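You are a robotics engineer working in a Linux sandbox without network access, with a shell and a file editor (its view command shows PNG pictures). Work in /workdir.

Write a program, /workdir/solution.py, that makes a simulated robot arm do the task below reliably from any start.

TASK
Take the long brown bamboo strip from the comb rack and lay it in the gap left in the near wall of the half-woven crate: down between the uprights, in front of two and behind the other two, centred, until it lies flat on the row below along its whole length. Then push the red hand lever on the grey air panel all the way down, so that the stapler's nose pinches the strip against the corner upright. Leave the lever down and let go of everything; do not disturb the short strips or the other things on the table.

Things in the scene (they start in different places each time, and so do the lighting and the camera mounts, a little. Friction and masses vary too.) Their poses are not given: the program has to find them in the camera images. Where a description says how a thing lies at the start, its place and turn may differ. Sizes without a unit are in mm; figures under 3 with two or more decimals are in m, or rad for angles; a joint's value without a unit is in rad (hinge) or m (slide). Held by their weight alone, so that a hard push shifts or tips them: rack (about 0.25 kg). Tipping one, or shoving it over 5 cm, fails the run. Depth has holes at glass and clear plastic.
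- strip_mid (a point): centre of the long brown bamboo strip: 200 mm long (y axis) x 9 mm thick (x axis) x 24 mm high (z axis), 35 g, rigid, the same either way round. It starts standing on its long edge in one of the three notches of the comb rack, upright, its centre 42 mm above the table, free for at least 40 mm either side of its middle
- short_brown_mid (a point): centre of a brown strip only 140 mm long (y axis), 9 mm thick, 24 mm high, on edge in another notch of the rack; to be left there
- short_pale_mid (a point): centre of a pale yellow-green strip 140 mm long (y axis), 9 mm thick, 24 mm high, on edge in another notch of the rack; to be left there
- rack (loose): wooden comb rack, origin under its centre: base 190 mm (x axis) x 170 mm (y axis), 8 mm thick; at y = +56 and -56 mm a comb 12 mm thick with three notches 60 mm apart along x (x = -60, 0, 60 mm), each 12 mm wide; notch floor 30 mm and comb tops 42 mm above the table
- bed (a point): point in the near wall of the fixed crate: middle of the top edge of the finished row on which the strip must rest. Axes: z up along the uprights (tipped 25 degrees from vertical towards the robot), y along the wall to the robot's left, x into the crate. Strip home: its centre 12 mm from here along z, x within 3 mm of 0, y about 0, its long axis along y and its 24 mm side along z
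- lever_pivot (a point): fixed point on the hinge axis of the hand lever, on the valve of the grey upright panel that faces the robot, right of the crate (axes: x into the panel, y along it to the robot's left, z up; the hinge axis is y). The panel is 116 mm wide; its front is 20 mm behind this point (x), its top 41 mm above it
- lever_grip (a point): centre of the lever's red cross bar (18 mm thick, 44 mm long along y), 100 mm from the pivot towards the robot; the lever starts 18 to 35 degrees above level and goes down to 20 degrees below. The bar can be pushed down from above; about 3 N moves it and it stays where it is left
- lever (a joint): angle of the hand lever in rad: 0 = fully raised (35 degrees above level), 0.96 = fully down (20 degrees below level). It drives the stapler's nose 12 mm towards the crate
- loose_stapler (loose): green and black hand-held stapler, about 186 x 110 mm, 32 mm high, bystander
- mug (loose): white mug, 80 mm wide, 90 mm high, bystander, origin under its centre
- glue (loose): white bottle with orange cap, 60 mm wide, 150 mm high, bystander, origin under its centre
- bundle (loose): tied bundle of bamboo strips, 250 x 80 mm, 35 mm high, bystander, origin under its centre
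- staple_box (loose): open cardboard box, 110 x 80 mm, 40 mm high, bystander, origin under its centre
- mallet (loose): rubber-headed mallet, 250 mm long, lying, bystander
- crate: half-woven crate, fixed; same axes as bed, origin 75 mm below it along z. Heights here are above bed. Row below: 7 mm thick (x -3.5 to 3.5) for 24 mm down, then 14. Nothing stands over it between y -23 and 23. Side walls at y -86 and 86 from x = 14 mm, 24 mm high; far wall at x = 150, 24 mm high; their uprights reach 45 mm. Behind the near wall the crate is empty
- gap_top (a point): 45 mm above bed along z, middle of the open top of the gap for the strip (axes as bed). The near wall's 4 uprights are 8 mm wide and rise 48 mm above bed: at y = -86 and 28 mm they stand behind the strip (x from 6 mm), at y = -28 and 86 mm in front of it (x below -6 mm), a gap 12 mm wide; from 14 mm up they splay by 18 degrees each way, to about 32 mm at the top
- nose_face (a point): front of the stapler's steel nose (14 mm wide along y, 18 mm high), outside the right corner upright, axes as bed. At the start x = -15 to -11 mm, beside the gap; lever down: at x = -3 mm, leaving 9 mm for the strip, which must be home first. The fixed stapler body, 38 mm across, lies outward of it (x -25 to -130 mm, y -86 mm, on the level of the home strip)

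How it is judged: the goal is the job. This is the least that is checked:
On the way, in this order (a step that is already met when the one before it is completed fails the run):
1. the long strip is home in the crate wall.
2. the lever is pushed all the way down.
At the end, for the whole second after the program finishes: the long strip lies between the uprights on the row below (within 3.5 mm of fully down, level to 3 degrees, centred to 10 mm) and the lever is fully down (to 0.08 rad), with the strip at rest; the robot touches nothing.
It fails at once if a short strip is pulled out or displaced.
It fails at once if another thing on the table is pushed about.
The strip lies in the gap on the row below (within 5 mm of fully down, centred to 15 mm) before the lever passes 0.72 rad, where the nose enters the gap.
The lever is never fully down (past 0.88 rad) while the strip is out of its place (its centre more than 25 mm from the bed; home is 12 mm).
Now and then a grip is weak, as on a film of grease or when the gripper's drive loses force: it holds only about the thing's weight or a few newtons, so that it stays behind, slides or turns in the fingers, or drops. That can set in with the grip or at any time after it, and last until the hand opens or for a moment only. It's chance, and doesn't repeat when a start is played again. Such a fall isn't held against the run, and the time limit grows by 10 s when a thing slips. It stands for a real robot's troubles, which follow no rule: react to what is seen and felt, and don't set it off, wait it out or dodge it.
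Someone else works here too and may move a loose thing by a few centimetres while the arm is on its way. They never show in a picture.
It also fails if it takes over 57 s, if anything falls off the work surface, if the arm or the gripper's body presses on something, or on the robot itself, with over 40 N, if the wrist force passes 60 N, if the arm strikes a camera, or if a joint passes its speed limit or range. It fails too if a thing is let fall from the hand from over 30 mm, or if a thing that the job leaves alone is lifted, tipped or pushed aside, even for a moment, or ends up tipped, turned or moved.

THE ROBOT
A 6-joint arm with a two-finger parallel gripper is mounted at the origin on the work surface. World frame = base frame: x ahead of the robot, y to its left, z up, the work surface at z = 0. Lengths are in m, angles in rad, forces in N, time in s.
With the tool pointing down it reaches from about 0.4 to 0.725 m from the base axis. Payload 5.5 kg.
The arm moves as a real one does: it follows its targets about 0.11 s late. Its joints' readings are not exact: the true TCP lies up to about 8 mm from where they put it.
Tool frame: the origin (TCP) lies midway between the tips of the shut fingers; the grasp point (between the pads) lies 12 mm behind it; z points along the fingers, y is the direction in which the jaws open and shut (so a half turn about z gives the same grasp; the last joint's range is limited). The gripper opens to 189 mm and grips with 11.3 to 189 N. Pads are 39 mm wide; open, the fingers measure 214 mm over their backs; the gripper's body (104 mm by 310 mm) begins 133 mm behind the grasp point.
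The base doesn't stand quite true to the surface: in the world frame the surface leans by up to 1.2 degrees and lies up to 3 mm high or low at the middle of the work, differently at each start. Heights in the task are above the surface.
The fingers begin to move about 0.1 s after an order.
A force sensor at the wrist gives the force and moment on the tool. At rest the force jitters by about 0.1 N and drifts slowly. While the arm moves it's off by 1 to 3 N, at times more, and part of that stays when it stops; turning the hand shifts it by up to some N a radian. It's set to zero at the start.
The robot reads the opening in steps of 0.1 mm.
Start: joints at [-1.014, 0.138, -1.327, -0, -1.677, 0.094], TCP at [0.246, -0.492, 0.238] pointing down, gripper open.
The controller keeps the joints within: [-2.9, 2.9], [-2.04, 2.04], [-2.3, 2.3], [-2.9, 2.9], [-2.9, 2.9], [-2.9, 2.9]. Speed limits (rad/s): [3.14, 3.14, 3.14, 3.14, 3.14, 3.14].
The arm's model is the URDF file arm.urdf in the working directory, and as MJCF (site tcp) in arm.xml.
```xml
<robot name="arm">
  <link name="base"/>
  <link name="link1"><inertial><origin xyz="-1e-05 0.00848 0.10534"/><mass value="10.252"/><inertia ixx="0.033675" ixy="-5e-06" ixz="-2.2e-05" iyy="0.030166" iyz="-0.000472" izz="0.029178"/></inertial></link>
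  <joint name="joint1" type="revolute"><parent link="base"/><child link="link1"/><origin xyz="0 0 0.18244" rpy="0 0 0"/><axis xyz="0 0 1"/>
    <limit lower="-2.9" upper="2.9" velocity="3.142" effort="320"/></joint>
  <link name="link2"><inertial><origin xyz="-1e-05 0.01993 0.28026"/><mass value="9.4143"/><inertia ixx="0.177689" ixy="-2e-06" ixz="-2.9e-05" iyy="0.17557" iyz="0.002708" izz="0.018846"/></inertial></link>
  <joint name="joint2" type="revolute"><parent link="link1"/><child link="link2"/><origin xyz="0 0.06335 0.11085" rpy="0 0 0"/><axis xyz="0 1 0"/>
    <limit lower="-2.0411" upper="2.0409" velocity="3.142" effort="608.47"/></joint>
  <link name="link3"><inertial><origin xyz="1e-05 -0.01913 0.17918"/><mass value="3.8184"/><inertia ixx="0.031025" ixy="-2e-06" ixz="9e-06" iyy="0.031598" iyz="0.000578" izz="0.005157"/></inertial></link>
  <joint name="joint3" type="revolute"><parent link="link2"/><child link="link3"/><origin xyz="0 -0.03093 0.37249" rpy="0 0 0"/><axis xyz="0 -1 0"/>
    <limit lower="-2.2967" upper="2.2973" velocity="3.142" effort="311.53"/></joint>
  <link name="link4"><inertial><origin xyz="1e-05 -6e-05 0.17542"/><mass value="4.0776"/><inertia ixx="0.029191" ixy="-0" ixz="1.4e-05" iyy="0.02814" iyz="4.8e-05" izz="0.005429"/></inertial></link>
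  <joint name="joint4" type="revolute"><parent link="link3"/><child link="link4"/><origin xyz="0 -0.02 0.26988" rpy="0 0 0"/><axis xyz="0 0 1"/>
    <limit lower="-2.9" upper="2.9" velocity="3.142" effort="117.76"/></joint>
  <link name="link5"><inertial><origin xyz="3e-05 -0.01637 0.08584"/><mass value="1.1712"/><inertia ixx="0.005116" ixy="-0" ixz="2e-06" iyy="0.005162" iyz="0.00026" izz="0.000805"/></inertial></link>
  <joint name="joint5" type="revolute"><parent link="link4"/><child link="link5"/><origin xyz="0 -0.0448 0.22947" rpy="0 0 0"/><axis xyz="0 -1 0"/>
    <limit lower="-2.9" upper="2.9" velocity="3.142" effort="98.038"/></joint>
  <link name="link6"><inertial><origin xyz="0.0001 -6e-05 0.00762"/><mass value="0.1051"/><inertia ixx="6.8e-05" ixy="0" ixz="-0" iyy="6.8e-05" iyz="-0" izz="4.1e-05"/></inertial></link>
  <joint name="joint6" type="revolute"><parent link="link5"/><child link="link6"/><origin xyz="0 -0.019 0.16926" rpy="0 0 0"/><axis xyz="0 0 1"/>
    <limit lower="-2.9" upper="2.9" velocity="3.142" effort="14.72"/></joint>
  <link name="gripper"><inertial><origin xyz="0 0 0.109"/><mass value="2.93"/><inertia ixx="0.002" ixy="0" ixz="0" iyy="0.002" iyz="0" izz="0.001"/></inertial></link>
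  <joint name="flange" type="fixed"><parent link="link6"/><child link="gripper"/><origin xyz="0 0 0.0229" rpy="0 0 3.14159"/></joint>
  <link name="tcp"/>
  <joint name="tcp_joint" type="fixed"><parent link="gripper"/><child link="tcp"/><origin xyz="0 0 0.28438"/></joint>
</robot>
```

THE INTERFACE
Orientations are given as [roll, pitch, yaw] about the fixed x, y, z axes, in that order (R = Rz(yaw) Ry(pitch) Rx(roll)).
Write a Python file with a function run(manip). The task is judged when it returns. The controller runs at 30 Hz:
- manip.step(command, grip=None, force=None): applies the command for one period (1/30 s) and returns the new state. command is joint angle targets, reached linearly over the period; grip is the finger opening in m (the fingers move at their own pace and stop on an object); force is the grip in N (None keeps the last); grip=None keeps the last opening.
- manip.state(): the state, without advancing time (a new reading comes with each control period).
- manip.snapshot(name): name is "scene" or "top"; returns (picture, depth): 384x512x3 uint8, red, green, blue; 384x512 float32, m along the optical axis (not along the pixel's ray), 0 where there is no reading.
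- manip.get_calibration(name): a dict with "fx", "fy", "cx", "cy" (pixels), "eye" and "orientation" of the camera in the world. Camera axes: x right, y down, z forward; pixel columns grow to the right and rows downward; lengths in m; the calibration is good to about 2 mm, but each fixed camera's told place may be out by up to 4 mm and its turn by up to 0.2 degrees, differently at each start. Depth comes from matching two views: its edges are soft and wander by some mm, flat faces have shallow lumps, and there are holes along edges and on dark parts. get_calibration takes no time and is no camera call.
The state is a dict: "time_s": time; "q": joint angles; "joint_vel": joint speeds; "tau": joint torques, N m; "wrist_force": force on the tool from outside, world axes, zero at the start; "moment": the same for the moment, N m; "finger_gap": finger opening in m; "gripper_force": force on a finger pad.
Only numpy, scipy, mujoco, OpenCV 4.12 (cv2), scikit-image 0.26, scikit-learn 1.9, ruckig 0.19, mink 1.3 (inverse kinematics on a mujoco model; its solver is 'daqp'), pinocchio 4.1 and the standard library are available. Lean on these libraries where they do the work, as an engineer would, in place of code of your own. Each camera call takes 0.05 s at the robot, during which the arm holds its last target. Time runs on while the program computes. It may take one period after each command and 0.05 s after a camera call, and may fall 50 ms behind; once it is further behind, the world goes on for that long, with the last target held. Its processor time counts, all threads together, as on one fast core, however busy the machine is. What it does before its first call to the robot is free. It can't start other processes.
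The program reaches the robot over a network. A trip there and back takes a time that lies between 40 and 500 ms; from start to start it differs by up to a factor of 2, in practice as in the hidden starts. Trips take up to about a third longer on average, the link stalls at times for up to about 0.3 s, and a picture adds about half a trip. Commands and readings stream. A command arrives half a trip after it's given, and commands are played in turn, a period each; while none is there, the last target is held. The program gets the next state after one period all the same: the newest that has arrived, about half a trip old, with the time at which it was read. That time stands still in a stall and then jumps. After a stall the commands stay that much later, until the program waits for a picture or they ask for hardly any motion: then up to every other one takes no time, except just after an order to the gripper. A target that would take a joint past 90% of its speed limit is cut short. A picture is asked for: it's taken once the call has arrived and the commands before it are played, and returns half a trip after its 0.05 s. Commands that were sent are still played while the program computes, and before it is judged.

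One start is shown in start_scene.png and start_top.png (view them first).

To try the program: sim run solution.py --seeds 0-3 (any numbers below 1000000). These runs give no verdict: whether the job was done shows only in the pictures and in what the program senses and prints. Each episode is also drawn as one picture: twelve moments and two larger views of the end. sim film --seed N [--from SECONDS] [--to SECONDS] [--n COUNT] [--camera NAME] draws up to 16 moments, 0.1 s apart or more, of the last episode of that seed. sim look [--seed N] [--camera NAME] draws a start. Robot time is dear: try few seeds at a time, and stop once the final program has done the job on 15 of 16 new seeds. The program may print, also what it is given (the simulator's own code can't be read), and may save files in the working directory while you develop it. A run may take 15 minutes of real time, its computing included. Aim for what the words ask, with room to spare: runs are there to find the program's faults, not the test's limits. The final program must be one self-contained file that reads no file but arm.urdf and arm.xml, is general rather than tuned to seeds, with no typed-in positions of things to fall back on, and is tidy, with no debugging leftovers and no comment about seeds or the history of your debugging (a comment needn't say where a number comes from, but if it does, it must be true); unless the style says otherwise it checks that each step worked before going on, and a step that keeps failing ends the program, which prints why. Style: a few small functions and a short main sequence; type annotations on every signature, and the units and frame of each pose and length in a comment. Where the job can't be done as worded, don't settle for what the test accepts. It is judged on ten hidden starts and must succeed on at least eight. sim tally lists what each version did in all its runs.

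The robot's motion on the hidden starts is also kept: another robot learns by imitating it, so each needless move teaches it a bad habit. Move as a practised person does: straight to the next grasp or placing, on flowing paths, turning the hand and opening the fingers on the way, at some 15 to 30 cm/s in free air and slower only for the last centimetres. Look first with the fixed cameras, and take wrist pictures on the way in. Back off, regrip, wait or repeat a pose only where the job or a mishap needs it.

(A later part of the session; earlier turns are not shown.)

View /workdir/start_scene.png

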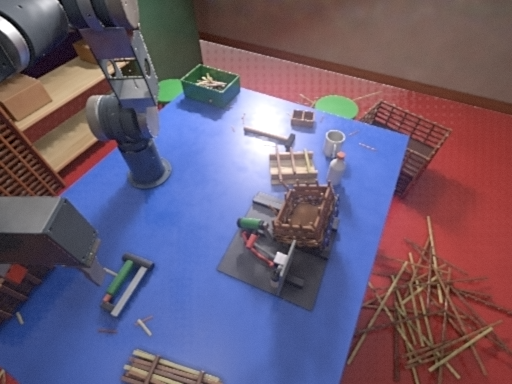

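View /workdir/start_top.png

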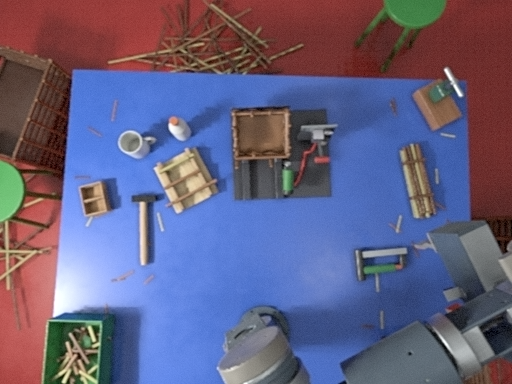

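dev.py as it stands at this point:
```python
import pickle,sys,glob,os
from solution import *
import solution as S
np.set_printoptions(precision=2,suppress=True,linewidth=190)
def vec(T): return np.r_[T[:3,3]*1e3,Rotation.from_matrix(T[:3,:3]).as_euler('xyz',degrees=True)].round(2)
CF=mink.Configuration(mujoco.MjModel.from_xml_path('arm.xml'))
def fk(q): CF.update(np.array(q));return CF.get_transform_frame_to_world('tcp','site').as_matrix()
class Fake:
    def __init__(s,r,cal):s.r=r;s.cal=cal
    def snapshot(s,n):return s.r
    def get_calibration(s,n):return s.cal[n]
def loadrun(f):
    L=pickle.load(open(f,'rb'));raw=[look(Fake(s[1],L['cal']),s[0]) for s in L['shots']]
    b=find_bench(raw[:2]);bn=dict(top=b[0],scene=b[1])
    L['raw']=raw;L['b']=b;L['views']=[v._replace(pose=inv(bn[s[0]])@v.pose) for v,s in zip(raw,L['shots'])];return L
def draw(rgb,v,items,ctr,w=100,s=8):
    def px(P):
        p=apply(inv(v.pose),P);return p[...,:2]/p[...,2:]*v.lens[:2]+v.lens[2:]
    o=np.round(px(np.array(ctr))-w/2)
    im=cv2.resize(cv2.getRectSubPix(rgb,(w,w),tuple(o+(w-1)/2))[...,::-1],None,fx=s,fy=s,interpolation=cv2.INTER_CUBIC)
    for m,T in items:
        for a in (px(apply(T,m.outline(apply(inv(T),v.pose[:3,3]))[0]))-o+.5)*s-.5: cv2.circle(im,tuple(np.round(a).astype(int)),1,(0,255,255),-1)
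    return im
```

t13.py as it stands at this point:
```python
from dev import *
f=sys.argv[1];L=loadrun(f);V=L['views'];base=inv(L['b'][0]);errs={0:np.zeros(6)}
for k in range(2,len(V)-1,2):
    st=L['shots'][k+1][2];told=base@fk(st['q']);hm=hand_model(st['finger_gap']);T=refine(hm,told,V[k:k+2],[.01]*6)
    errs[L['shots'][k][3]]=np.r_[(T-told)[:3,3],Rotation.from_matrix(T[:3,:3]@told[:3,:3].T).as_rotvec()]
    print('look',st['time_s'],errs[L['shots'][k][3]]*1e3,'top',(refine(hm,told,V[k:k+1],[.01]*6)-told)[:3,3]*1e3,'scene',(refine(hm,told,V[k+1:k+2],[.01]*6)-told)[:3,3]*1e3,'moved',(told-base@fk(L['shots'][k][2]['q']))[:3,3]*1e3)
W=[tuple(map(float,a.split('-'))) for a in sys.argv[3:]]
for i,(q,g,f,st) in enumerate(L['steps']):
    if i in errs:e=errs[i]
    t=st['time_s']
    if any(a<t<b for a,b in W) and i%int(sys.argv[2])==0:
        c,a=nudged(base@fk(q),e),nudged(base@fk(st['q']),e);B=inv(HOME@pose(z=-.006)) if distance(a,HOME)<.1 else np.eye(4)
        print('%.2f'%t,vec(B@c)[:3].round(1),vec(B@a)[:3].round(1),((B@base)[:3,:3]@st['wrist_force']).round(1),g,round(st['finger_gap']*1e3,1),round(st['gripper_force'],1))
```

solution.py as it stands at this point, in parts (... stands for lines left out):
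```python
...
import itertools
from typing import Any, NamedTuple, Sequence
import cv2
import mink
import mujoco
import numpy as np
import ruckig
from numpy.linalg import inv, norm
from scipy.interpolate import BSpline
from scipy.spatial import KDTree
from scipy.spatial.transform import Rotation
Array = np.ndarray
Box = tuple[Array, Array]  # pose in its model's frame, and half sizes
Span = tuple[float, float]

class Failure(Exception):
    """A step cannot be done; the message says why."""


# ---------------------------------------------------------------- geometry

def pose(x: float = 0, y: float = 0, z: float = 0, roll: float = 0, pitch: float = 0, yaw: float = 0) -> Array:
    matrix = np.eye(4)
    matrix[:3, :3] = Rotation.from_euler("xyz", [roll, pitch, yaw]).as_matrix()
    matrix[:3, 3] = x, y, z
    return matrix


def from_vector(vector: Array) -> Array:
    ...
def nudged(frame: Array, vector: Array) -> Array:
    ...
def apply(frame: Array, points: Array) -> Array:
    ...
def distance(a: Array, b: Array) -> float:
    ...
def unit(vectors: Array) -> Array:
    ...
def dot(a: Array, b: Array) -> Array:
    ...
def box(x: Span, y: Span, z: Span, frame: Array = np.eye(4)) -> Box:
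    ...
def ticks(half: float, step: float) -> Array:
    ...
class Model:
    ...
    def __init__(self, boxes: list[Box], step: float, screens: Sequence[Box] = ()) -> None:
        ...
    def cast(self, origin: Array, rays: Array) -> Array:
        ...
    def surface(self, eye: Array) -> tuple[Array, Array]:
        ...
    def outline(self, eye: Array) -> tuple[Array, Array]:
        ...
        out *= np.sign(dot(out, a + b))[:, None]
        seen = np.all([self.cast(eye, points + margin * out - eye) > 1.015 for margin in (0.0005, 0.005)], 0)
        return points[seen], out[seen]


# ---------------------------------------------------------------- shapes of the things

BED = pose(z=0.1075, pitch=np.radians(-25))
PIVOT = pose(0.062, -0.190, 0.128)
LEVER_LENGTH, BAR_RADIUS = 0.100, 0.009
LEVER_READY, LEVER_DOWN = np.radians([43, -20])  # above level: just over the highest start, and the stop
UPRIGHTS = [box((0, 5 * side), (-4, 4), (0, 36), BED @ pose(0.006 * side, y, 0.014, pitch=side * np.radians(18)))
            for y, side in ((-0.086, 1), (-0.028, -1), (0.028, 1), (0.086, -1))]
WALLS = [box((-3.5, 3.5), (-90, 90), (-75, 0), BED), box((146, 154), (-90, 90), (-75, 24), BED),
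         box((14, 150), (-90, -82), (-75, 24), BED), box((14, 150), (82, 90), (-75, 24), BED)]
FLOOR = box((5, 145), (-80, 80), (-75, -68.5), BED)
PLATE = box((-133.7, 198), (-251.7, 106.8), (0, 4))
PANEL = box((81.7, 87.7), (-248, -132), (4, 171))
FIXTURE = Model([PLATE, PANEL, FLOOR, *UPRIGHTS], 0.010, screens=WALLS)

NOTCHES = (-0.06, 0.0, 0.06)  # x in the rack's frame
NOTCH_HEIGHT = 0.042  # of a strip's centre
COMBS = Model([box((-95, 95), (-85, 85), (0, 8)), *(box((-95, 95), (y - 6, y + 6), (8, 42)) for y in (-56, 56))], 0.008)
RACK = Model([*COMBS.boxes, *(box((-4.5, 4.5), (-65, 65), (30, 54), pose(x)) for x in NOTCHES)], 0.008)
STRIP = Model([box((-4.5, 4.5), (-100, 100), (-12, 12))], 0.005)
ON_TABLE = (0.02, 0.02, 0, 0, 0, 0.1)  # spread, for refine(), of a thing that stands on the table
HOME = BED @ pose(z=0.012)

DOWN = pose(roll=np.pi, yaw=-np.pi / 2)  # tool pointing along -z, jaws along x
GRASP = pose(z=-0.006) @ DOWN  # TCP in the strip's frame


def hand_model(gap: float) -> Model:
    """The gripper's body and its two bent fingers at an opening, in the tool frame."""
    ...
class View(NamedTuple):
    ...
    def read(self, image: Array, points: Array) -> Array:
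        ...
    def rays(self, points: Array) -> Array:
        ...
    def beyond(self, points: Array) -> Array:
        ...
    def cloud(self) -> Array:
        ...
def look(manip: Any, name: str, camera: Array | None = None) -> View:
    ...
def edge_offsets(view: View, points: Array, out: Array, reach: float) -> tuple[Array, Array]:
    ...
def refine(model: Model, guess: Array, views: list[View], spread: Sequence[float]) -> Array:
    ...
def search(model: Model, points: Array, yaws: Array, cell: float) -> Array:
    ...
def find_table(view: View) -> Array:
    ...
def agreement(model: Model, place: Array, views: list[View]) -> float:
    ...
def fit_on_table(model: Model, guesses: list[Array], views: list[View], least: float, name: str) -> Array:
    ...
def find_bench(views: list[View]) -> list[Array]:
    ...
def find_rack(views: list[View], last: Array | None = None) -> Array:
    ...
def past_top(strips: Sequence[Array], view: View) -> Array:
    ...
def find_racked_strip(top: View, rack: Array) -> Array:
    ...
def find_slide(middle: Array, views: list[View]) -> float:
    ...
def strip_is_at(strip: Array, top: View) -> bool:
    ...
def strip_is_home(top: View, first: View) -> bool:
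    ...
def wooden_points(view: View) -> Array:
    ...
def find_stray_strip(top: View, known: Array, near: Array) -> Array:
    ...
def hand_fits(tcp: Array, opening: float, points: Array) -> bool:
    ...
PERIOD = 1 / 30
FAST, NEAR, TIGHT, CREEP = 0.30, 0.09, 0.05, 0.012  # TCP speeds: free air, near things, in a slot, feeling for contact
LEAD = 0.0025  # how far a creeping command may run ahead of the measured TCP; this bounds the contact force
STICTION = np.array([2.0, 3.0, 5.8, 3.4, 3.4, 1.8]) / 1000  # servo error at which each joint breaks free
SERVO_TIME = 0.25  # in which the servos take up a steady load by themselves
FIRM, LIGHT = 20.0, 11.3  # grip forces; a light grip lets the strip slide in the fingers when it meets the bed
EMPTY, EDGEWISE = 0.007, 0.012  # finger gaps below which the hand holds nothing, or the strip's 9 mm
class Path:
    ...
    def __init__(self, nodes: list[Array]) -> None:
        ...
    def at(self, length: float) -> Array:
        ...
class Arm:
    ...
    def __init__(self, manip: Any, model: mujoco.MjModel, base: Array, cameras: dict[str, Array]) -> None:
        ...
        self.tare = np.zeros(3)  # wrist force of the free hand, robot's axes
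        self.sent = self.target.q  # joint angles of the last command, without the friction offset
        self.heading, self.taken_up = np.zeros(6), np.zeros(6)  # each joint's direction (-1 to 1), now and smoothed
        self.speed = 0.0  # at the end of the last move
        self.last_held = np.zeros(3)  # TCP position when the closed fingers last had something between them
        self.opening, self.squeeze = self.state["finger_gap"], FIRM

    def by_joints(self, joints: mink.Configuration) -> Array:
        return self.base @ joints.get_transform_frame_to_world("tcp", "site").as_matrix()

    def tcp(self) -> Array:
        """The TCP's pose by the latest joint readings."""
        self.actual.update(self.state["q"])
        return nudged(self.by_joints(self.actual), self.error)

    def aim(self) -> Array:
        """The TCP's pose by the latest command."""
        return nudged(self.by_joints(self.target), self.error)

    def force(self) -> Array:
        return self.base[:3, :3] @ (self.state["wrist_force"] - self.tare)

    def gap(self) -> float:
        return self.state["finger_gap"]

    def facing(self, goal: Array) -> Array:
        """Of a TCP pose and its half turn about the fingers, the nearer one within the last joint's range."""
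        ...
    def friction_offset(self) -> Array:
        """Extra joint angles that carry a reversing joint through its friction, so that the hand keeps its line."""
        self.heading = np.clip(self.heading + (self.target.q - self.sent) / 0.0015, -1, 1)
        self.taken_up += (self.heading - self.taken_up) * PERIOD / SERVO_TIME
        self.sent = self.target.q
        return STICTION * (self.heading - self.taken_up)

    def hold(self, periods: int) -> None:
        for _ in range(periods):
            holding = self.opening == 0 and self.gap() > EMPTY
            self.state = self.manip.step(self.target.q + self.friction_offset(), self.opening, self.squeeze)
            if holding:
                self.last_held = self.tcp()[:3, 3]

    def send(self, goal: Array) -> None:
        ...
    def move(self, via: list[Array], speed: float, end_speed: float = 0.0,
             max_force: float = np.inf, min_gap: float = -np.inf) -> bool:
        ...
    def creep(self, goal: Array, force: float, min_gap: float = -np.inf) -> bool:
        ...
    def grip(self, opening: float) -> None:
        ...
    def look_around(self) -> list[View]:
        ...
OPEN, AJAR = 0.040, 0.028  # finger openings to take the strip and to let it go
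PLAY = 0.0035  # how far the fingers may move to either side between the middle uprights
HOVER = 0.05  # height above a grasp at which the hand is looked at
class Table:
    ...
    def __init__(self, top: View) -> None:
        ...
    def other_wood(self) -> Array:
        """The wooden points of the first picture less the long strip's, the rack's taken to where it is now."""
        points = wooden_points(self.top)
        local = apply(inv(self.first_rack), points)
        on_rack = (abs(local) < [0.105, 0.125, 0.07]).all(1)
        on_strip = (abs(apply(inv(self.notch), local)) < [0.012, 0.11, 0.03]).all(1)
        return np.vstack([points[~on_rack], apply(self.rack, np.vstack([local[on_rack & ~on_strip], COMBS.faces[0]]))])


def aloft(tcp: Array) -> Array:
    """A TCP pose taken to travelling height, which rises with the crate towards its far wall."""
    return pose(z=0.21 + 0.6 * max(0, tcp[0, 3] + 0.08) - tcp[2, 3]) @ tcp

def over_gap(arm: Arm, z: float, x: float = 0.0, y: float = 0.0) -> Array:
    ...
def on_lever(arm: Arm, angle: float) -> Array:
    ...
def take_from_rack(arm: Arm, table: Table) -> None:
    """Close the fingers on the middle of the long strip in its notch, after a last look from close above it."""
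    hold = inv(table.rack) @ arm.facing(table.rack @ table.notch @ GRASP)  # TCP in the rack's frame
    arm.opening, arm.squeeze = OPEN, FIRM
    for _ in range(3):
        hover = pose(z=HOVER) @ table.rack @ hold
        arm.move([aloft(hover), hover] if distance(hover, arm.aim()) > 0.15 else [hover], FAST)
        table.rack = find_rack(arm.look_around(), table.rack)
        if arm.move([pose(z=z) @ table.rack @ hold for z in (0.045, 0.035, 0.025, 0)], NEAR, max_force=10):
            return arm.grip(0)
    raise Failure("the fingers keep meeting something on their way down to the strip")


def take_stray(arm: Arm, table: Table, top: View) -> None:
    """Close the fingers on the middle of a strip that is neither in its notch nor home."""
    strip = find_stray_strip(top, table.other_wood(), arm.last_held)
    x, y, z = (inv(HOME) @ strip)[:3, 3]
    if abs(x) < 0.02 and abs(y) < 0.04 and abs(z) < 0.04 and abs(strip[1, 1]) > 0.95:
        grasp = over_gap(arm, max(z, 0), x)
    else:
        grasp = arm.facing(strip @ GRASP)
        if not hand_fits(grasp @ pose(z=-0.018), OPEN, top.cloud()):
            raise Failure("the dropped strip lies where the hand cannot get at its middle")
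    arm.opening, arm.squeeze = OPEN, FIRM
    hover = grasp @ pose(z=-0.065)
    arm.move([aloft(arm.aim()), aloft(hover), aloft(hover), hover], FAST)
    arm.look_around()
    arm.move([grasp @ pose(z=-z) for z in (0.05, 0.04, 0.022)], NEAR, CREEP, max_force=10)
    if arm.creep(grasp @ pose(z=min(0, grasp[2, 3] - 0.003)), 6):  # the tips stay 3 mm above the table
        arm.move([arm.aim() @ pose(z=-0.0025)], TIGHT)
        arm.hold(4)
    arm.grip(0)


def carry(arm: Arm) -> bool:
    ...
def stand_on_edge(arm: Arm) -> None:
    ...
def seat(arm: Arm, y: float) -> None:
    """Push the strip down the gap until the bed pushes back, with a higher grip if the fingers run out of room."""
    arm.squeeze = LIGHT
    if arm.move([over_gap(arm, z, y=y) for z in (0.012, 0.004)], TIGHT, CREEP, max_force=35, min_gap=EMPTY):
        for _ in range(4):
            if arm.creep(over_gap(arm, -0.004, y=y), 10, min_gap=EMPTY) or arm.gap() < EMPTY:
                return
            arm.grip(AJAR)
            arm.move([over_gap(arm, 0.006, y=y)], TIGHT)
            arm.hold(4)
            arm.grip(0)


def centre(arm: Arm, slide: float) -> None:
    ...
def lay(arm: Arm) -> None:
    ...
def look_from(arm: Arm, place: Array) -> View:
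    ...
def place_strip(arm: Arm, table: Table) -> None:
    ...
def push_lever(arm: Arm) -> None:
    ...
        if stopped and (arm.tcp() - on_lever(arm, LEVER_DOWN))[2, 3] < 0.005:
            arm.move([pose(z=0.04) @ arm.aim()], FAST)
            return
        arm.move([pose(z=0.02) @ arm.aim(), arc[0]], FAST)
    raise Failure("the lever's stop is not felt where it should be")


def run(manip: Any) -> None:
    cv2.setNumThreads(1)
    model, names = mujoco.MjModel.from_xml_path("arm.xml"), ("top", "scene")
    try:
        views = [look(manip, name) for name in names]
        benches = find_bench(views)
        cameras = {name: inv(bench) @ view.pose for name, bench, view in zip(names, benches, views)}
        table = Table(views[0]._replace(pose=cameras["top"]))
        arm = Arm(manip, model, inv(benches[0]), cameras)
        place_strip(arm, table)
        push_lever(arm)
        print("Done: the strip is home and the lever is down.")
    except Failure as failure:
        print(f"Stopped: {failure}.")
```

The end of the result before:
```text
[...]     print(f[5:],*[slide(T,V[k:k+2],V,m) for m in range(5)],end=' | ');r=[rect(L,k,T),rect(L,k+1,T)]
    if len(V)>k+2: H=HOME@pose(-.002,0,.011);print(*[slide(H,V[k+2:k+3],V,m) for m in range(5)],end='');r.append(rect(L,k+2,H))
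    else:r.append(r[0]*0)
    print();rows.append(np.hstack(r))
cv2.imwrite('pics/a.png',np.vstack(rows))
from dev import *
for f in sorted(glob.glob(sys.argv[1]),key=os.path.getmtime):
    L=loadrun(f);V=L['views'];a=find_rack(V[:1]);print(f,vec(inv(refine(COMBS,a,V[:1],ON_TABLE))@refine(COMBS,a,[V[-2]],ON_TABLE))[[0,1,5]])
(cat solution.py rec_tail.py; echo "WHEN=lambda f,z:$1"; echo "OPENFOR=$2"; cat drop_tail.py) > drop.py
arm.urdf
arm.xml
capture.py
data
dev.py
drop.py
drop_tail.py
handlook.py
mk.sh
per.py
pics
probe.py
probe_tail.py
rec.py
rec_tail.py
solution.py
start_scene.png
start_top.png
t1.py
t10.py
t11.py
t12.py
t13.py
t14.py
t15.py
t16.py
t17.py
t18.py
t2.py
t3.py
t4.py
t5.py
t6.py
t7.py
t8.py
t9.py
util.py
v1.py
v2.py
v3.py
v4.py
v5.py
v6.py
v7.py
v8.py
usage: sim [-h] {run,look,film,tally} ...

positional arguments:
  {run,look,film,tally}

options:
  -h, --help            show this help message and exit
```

```bash
cd /workdir && cat > t19.py <<'E'
from dev import *
L=loadrun('data/drop_3643102.pkl');V=L['views'];T=Table(V[0]);ims=[]
print('rack',vec(T.rack),'notch',vec(T.notch))
for k in range(2,len(V),2):
    st=L['shots'][k][2];p=inv(L['b'][0])@fk(st['q'])
    print(k,st['time_s'],vec(p))
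    if p[1,3]<-.2:
        T.rack=find_rack([V[k]],T.rack);s=find_stray_strip(V[k],T.other_wood(),(T.rack@T.notch)[:3,3]);print('  stray in rack',vec(inv(T.rack)@s),vec(T.rack))
        ims.append(np.vstack([draw(L['shots'][j][1][0],V[j],[(STRIP,s)],T.rack[:3,3],90,6) for j in (k,k+1)]))
cv2.imwrite('pics/a.png',np.hstack(ims))
E
python3 t19.py; python3 t13.py data/drop_3643102.pkl 2 15-19
```

View /workdir/pics/a.png

```text
rack [-254.97  287.21    0.      0.     -0.     28.18] notch [ 0.15  6.05 42.    0.    0.    0.03]
2 4.7333 [-258.13  291.92   85.83  179.95   -0.01  -61.81]
4 10.875 [  -9.53 -298.09  205.06 -179.76   -1.3   -89.67]
  stray in rack [-25.49 -37.96  41.57  -0.74  -0.   -23.64] [-254.6   287.63    0.      0.     -0.     27.83]
6 14.5 [-262.45  243.6   101.47  179.58   -1.01  -85.03]
8 20.6667 [ -11.27 -297.    204.41  179.82   -1.19  -89.57]
  stray in rack [-22.21 -39.13  41.53   0.63  -0.   158.24] [-254.43  287.65    0.      0.     -0.     27.99]
10 24.2917 [-258.47  244.28  101.2   179.58   -1.    -82.92]
12 30.675 [ -11.24 -297.67  204.72  179.82   -1.31  -89.49]
  stray in rack [-22.21 -39.99  40.78   0.09  -0.   158.64] [-254.47  287.6     0.      0.     -0.     27.99]
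14 34.4083 [-258.2   243.32  100.7   179.59   -0.42  -82.45]
look 5.0 [ 5.13  8.18  1.56 25.8   3.86 -7.54] top [3.79 7.1  2.53] scene [9.37 5.42 1.05] moved [-0.01 -0.02 -0.42]
look 11.1083 [  2.98  -0.69   0.39   9.33  -6.28 -16.56] top [ 4.61 -0.76  5.74] scene [ 2.77 -0.64  0.1 ] moved [-1.11  0.22 -2.02]
look 14.725 [ 6.5   8.5   1.76 25.35 -3.57 -7.78] top [4.95 7.95 4.61] scene [9.44 5.22 1.05] moved [-0.17 -0.23 -1.01]
look 20.8917 [  2.95  -0.5    0.37  10.25  -6.74 -16.12] top [ 4.49 -0.57  7.41] scene [ 2.9  -0.37  0.06] moved [-0.96  0.09 -1.84]
look 24.4917 [ 6.65  9.26  1.53 28.09 -4.27 -9.39] top [4.95 7.72 4.44] scene [9.93 4.98 0.79] moved [-0.15 -0.2  -0.81]
look 30.9167 [  2.98  -0.61   0.48   9.67  -6.94 -16.46] top [ 3.8  -1.98  5.94] scene [ 2.79 -0.42  0.19] moved [-1.11  0.12 -1.9 ]
look 34.6667 [ 6.56  9.15  1.87 27.89 -2.1  -5.79] top [4.42 7.15 4.91] scene [9.34 5.9  1.14] moved [-0.21 -0.26 -1.16]
15.06 [-255.9  247.1   94.1] [-255.9  251.5  101.7] [-0.4  0.4  0.5] 0.04 40.0 0.0
15.12 [-257.3  245.3   87.9] [-255.4  250.6  100.6] [-1.   1.2  1.4] 0.04 40.0 0.0
15.20 [-258.5  243.7   80.8] [-255.2  248.7   97.7] [0.1 0.6 1.4] 0.04 40.0 0.0
15.27 [-259.   243.1   75. ] [-256.   246.9   93.4] [-0.   0.1  0.8] 0.04 40.0 0.0
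15.30 [-259.2  242.9   69.1] [-256.6  246.1   90.8] [ 0.1  0.4 -0.3] 0.04 40.0 0.0
15.40 [-259.3  242.8   63.7] [-258.   244.3   83.2] [-0.3  0.6 -0.6] 0.04 40.0 0.0
15.47 [-259.3  242.7   60. ] [-258.5  243.8   78.2] [-0.5  1.3 -0. ] 0.04 40.0 0.0
15.53 [-259.3  242.8   58.2] [-258.8  243.4   73.6] [-0.1  0.4  0.5] 0.04 40.0 0.0
15.60 [-259.4  242.8   57.8] [-259.1  243.2   67.5] [-0.   0.8 -0.3] 0.04 40.0 0.0
15.67 [-259.4  242.9   57.8] [-259.3  243.    62.8] [-0.8 -0.3  0.3] 0.04 40.0 0.0
15.72 [-259.5  242.9   57.8] [-259.4  243.    60.4] [-0.3 -0.5 -1.3] 0.04 40.0 0.0
15.79 [-259.5  243.    57.5] [-259.5  242.9   58.5] [-0.5  0.6 -1. ] 0.04 40.0 0.0
15.86 [-259.5  243.    56.7] [-259.5  243.    58.1] [-0.7  0.3 -0.3] 0.04 40.0 0.0
15.93 [-259.5  243.    55.9] [-259.4  243.    58. ] [-0.5  0.2  0.3] 0.04 40.0 0.0
15.99 [-259.5  243.    55.4] [-259.4  243.1   57.7] [-0.5  0.6  0.2] 0.04 40.0 0.0
16.06 [-259.5  243.    54.8] [-259.4  243.1   57. ] [-0.4  0.2  0.5] 0.04 40.0 0.0
16.12 [-259.5  243.    54.1] [-259.4  243.1   56.3] [-0.5  0.4  0.4] 0.04 40.0 0.0
16.19 [-259.5  243.    53.4] [-259.5  243.    55.7] [-0.4  0.3  0.5] 0.04 40.0 0.0
16.27 [-259.5  243.    53. ] [-259.5  243.    55.1] [-0.4  0.4  0.5] 0.04 40.0 0.0
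16.32 [-259.5  242.9   52.3] [-259.5  243.    54.6] [0.2 0.4 0.7] 0.04 40.0 0.0
16.38 [-259.5  242.9   51.9] [-259.5  243.1   54.1] [-0.   0.5  0.5] 0.04 40.0 0.0
16.46 [-257.5  246.    59.5] [-259.4  243.2   53.6] [ 1.6 -1.5 10.9] 0.04 40.0 5.4
16.50 [-257.7  245.7   58.7] [-259.4  243.2   53.6] [ 2.4 -3.  16.4] 0.04 40.0 8.1
16.59 [-258.   245.4   59.2] [-259.2  243.4   53.4] [ 3.2 -5.2 26.3] 0.04 40.0 13.0
16.65 [-258.4  244.9   59.4] [-259.2  243.4   53.4] [ 3.6 -5.4 26. ] 0.04 40.0 12.8
16.73 [-258.7  244.4   58.8] [-259.4  243.2   53.4] [ 1.6  0.3 24.8] 0.04 40.0 12.3
16.80 [-258.9  244.1   58.1] [-259.6  243.1   53.5] [ 0.3  3.3 17.6] 0.04 40.0 8.7
16.86 [-259.1  243.8   57.6] [-259.7  242.9   53.6] [-0.4  3.5 12.3] 0.04 40.0 5.7
16.93 [-259.2  243.6   57.3] [-259.9  242.6   53.6] [-0.3  3.5 10.9] 0 40.0 5.4
16.99 [-259.3  243.5   57. ] [-259.9  242.6   53.6] [-0.3  3.8 11.1] 0 40.0 5.4
17.06 [-259.4  243.4   56.8] [-259.9  242.6   53.6] [-0.2  3.9 11.1] 0 40.0 5.4
17.12 [-259.4  243.3   56.7] [-259.9  242.6   53.6] [-1.8  2.3  9.4] 0 38.9 4.6
17.17 [-259.5  243.2   56.6] [-259.9  242.6   53.6] [-3.2  2.6 13.6] 0 31.7 6.5
17.27 [-259.5  243.2   56.5] [-260.   242.3   53.6] [-0.8 -0.1 -0.7] 0 7.3 0.0
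17.32 [-259.5  243.1   56.4] [-260.   242.3   53.6] [-0.   1.1  0.8] 0 2.2 0.0
17.39 [-259.5  243.1   56.6] [-260.3  242.    53.6] [-0.6  0.3  0. ] 0.0 0.5 0.0
17.47 [-259.6  243.1   57.9] [-260.5  241.5   53.6] [-0.9  0.2  0.3] 0.0 0.4 0.0
17.52 [-259.7  243.2   61.6] [-260.6  241.4   53.6] [-0.4  0.5  0.4] 0.0 0.4 0.0
17.59 [-259.8  243.3   68.4] [-260.8  241.1   53.6] [-0.3  0.9  0.2] 0.0 0.4 0.0
17.66 [-260.   243.3   78.3] [-261.   240.8   54.3] [-1.2 -0.3 -1.6] 0.0 0.4 0.0
17.72 [-260.   243.3   91.3] [-260.7  241.1   56.6] [-0.7 -0.9 -1.5] 0.0 0.4 0.0
17.79 [-259.9  243.1  107.3] [-260.3  241.5   62.6] [-1.7 -0.7 -2.2] 0.0 0.4 0.0
17.86 [-259.5  242.4  125.8] [-259.9  241.8   70.9] [-2.8 -0.7 -2.4] 0.0 0.4 0.0
17.93 [-258.1  240.4  145.5] [-259.4  241.9   83.7] [-0.3 -0.6  0.9] 0.0 0.4 0.0
17.99 [-256.6  237.5  165.3] [-259.2  241.8   96.1] [1.2 0.2 0.8] 0.0 0.4 0.0
18.06 [-253.6  231.2  184. ] [-258.9  241.6  112.8] [-1.7  0.9 -0.6] 0.0 0.4 0.0
18.12 [-247.8  219.3  198.9] [-258.5  241.1  129.1] [-1.4 -1.4 -1.5] 0.0 0.4 0.0
18.20 [-240.6  202.3  206.8] [-257.1  238.6  153.5] [-0.7  1.4  1. ] 0.0 0.4 0.0
18.26 [-234.3  182.8  208.6] [-255.3  235.   170.2] [-0.7  4.   2.2] 0.0 0.4 0.0
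18.32 [-225.4  165.9  212.6] [-251.4  227.   187.4] [-0.6  4.   3.6] 0.0 0.4 0.0
18.40 [-216.5  148.7  215.5] [-244.9  212.2  200.8] [-1.   4.   6.7] 0.0 0.4 0.0
18.46 [-207.6  131.2  217.8] [-238.6  198.1  207.4] [-1.4  1.   0. ] 0.0 0.4 0.0
18.52 [-198.8  113.6  219.8] [-229.4  182.4  214. ] [-0.1  1.3  3. ] 0.0 0.4 0.0
18.60 [-190.    96.   221.6] [-219.2  163.4  218.6] [-1.4 -0.5  1.8] 0.0 0.4 0.0
18.65 [-181.    78.4  223.8] [-212.5  150.4  220.8] [-0.3 -1.5 -0.4] 0.0 0.4 0.0
18.72 [-169.8   62.1  228.6] [-203.5  132.9  223.1] [-0.1  1.8  1.5] 0.0 0.4 0.0
18.78 [-161.1   44.1  229.6] [-194.6  115.2  225.2] [1.2 2.3 0.6] 0.0 0.4 0.0
18.86 [-153.3   25.8  228.9] [-184.4   95.2  227.3] [0.9 3.1 1.2] 0.0 0.4 0.0
18.91 [-145.2    7.7  230. ] [-178.    81.6  228.4] [-1.5  0.6  0.9] 0.0 0.4 0.0
18.99 [-136.9  -10.3  231.1] [-167.7   58.6  229.2] [-0.3  1.4 -0.8] 0.0 0.4 0.0
```

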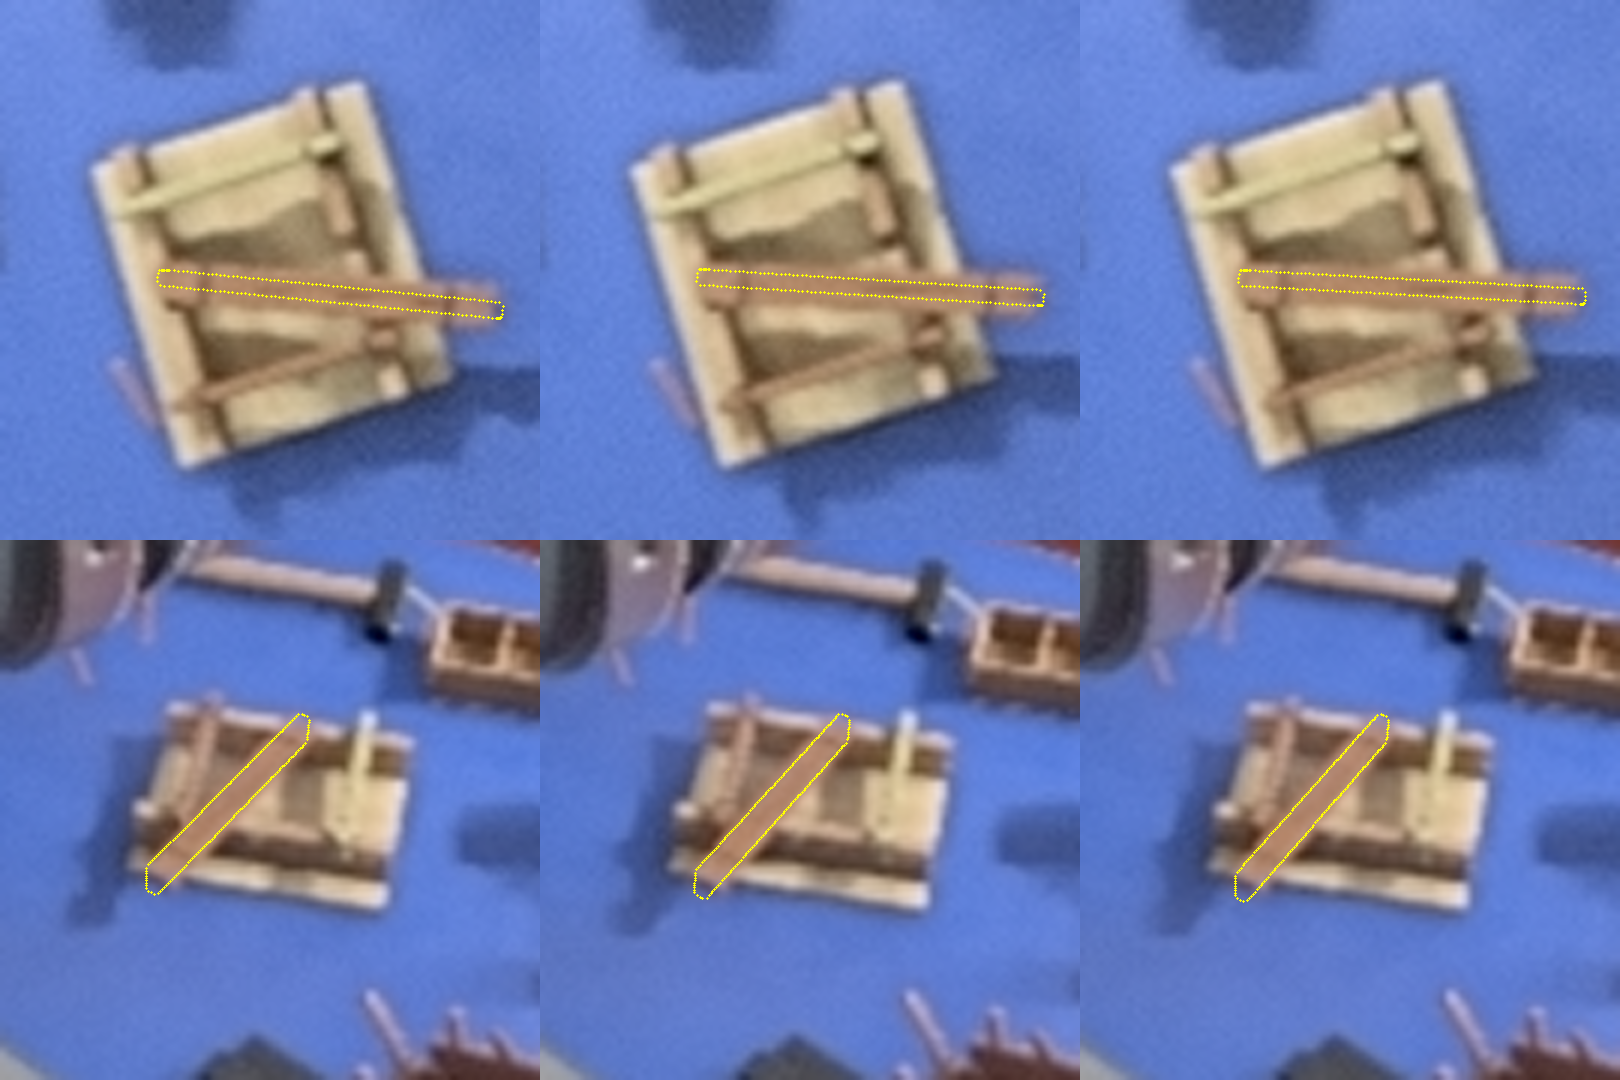

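```bash
cd /workdir && cp solution.py v9.py && python3 - <<'E'
s=open('solution.py').read()
def rep(a,b):
    global s
    assert s.count(a)==1,a
    s=s.replace(a,b)
rep('''def pose(x: float = 0, y: float = 0, z: float = 0, roll: float = 0, pitch: float = 0, yaw: float = 0) -> Array:
''','''def pose(x: float = 0, y: float = 0, z: float = 0, roll: float = 0, pitch: float = 0, yaw: float = 0) -> Array:
    """The pose with a position and with turns about the fixed x, y and z axes."""
''')
rep('''BED = pose(z=0.1075, pitch=np.radians(-25))
PIVOT = pose(0.062, -0.190, 0.128)
''','''# Crate, stapler and air panel form one rigid fixture on a base plate. These are its dimensions in the bench
# frame, which is attached to it; where it stands is found in the pictures.
BED = pose(z=0.1075, pitch=np.radians(-25))  # middle of the row that the strip rests on
PIVOT = pose(0.062, -0.190, 0.128)  # of the lever
''')
rep('''NOTCHES = (-0.06, 0.0, 0.06)  # x in the rack's frame
''','''# The rack's frame lies under its centre and the strip's in its centre; both have y along the strips and z up.
NOTCHES = (-0.06, 0.0, 0.06)  # x in the rack's frame
''')
rep("HOME = BED @ pose(z=0.012)\n","HOME = BED @ pose(z=0.012)  # the laid strip in the bench frame\n")
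rep('''    def by_joints(self, joints: mink.Configuration) -> Array:
''','''    def by_joints(self, joints: mink.Configuration) -> Array:
        """The TCP's pose by the arm's model alone."""
''')
rep('''    def force(self) -> Array:
''','''    def force(self) -> Array:
        """The force on the hand from outside, in the bench's axes."""
''')
rep('''    def hold(self, periods: int) -> None:
''','''    def hold(self, periods: int) -> None:
        """Command the present joint targets and grip for some periods."""
''')
rep('''apply(self.rack, np.vstack([local[on_rack & ~on_strip], COMBS.faces[0]]))])
''','''apply(self.rack, np.vstack([local[on_rack & ~on_strip], COMBS.faces[0]]))])

    def short_strips(self) -> Array:
        """Points that cover the tops of the two short strips, with a margin."""
        across = [x + ticks(0.008, 0.001) for x in NOTCHES if abs(x - self.notch[0, 3]) > 0.03]
        return apply(self.rack, np.array([*itertools.product(np.ravel(across), ticks(0.08, 0.001), [0.058])]))
''')
rep('''            return arm.grip(0)
''','''            arm.grip(0)
            return
''')
rep('''def take_stray(arm''','''def free_grasp(strip: Array, obstacles: Array) -> Array:
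    """The TCP pose nearest the middle of a dropped strip at which the open hand clears the obstacles' points."""
    for y, x in itertools.product((0, 0.008, -0.008, 0.016, -0.016, 0.024, -0.024), (0, 0.004, -0.004)):
        if hand_fits(strip @ pose(x, y, 0.012) @ DOWN, OPEN, obstacles):
            return strip @ pose(x, y) @ GRASP
    raise Failure("the dropped strip lies where the hand cannot get at its middle")


def take_stray(arm''')
rep('''        grasp = arm.facing(strip @ GRASP)
        if not hand_fits(grasp @ pose(z=-0.018), OPEN, top.cloud()):
            raise Failure("the dropped strip lies where the hand cannot get at its middle")
''','''        grasp = arm.facing(free_grasp(strip, np.vstack([*top.cloud(), table.short_strips()])))
''')
rep('''    if arm.move([over_gap(arm, z, y=y) for z in (0.012, 0.004)], TIGHT, CREEP, max_force=35, min_gap=EMPTY):
        for _ in range(4):
            if arm.creep(over_gap(arm, -0.004, y=y), 10, min_gap=EMPTY) or arm.gap() < EMPTY:
                return
            arm.grip(AJAR)
            arm.move([over_gap(arm, 0.006, y=y)], TIGHT)
            arm.hold(4)
            arm.grip(0)
''','''    if not arm.move([over_gap(arm, z, y=y) for z in (0.012, 0.004)], TIGHT, CREEP, max_force=35, min_gap=EMPTY):
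        return
    for _ in range(4):
        if arm.creep(over_gap(arm, -0.004, y=y), 10, min_gap=EMPTY) or arm.gap() < EMPTY:
            return
        arm.grip(AJAR)
        arm.move([over_gap(arm, 0.006, y=y)], TIGHT)
        arm.hold(4)
        arm.grip(0)
    raise Failure("the bed is not felt under the strip")
''')
rep('''def run(manip: Any) -> None:
''','''def run(manip: Any) -> None:
    """Find the things, lay the strip and push the lever."""
''')
open('solution.py','w').write(s)
E
cat > t20.py <<'E'
from dev import *
import time
for f in sorted(glob.glob('data/drop_*.pkl'),key=os.path.getmtime):
  L=loadrun(f);V=L['views'];T=Table(V[0])
  for k in range(2,len(V),2):
    st=L['shots'][k][2];p=inv(L['b'][0])@fk(st['q'])
    if p[1,3]<-.25:
        held=[inv(L['b'][0])@fk(s[3]['q']) for s in L['steps'][:L['shots'][k][3]] if s[3]['gripper_force']>8 and .007<s[3]['finger_gap']<.03]
        try:
            T.rack=find_rack([V[k]],T.rack);s=find_stray_strip(V[k],T.other_wood(),held[-1][:3,3]);t=time.time()
            g=free_grasp(s,np.vstack([*V[k].cloud(),T.short_strips()]));print(f,k,vec(s),vec(inv(s)@g)[:3],time.time()-t)
        except Failure as e:print(f,k,e)
E
python3 t20.py; awk 'length>120' solution.py; cat drop_tail.py; tail -5 drop.py; grep -n "^WHEN" drop.py
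```

```text
data/drop_3869094.pkl 4 [-91.63 394.17  35.85  -1.25   0.    23.9 ] [-0. -0. -6.] 0.017685413360595703
data/drop_3869094.pkl 12 [ -7.67 -21.44 112.99  -0.66   0.   178.97] [ 0.  0. -6.] 0.013463497161865234
data/drop_4147575.pkl 4 [-118.93  141.08   16.17   -4.36    0.      9.99] [-0.  0. -6.] 0.05548858642578125
data/drop_3773413.pkl 4 [-331.62  421.26   33.76    0.53    0.    168.58] [-0.  0. -6.] 0.027991294860839844
data/drop_3584716.pkl 8 [ -6.15  -8.59 114.28  -1.73   0.     0.32] [ 0.  0. -6.] 0.012807130813598633
data/drop_3708947.pkl 4 [-233.84  204.99   32.93    1.77    0.    140.72] [ 0. -0. -6.] 0.07607746124267578
data/drop_3643102.pkl 4 [-259.43  242.16   41.57   -0.74    0.      4.19] [ 4. 16. -6.] 0.19675803184509277
data/drop_3643102.pkl 8 [-255.68  242.68   41.53    0.63    0.   -173.78] [-4. -8. -6.] 0.059722185134887695
data/drop_3643102.pkl 12 [-255.31  241.86   40.78    0.09    0.   -173.37] [-4. -8. -6.] 0.06783080101013184
data/drop_4097941.pkl 4 [ -5.58  83.21  24.55 -16.3    0.     5.82] [ 0.  8. -6.] 0.03276801109313965

TAG='drop'
_hold=Arm.hold;_st=dict(n=0)
def _h(s,periods):
    if _st['n']==0 and s.opening==0 and .008<s.gap()<.01 and s.state['gripper_force']>5:
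        p=s.aim()[:3,3];_st.setdefault('p0',p);frac=1-norm(p[:2]-[-.033,0])/norm(_st['p0'][:2]-[-.033,0])
        if WHEN(frac,p[2]):_st['n']=1;print('DROP at',p)
    if 0<_st['n']<OPENFOR:
        _st['n']+=1;s.opening=.013;_hold(s,periods);s.opening=0
    else:_hold(s,periods)
Arm.hold=_h
        if WHEN(frac,p[2]):_st['n']=1;print('DROP at',p)
    if 0<_st['n']<OPENFOR:
        _st['n']+=1;s.opening=.013;_hold(s,periods);s.opening=0
    else:_hold(s,periods)
Arm.hold=_h
785:WHEN=lambda f,z:f>.62
```

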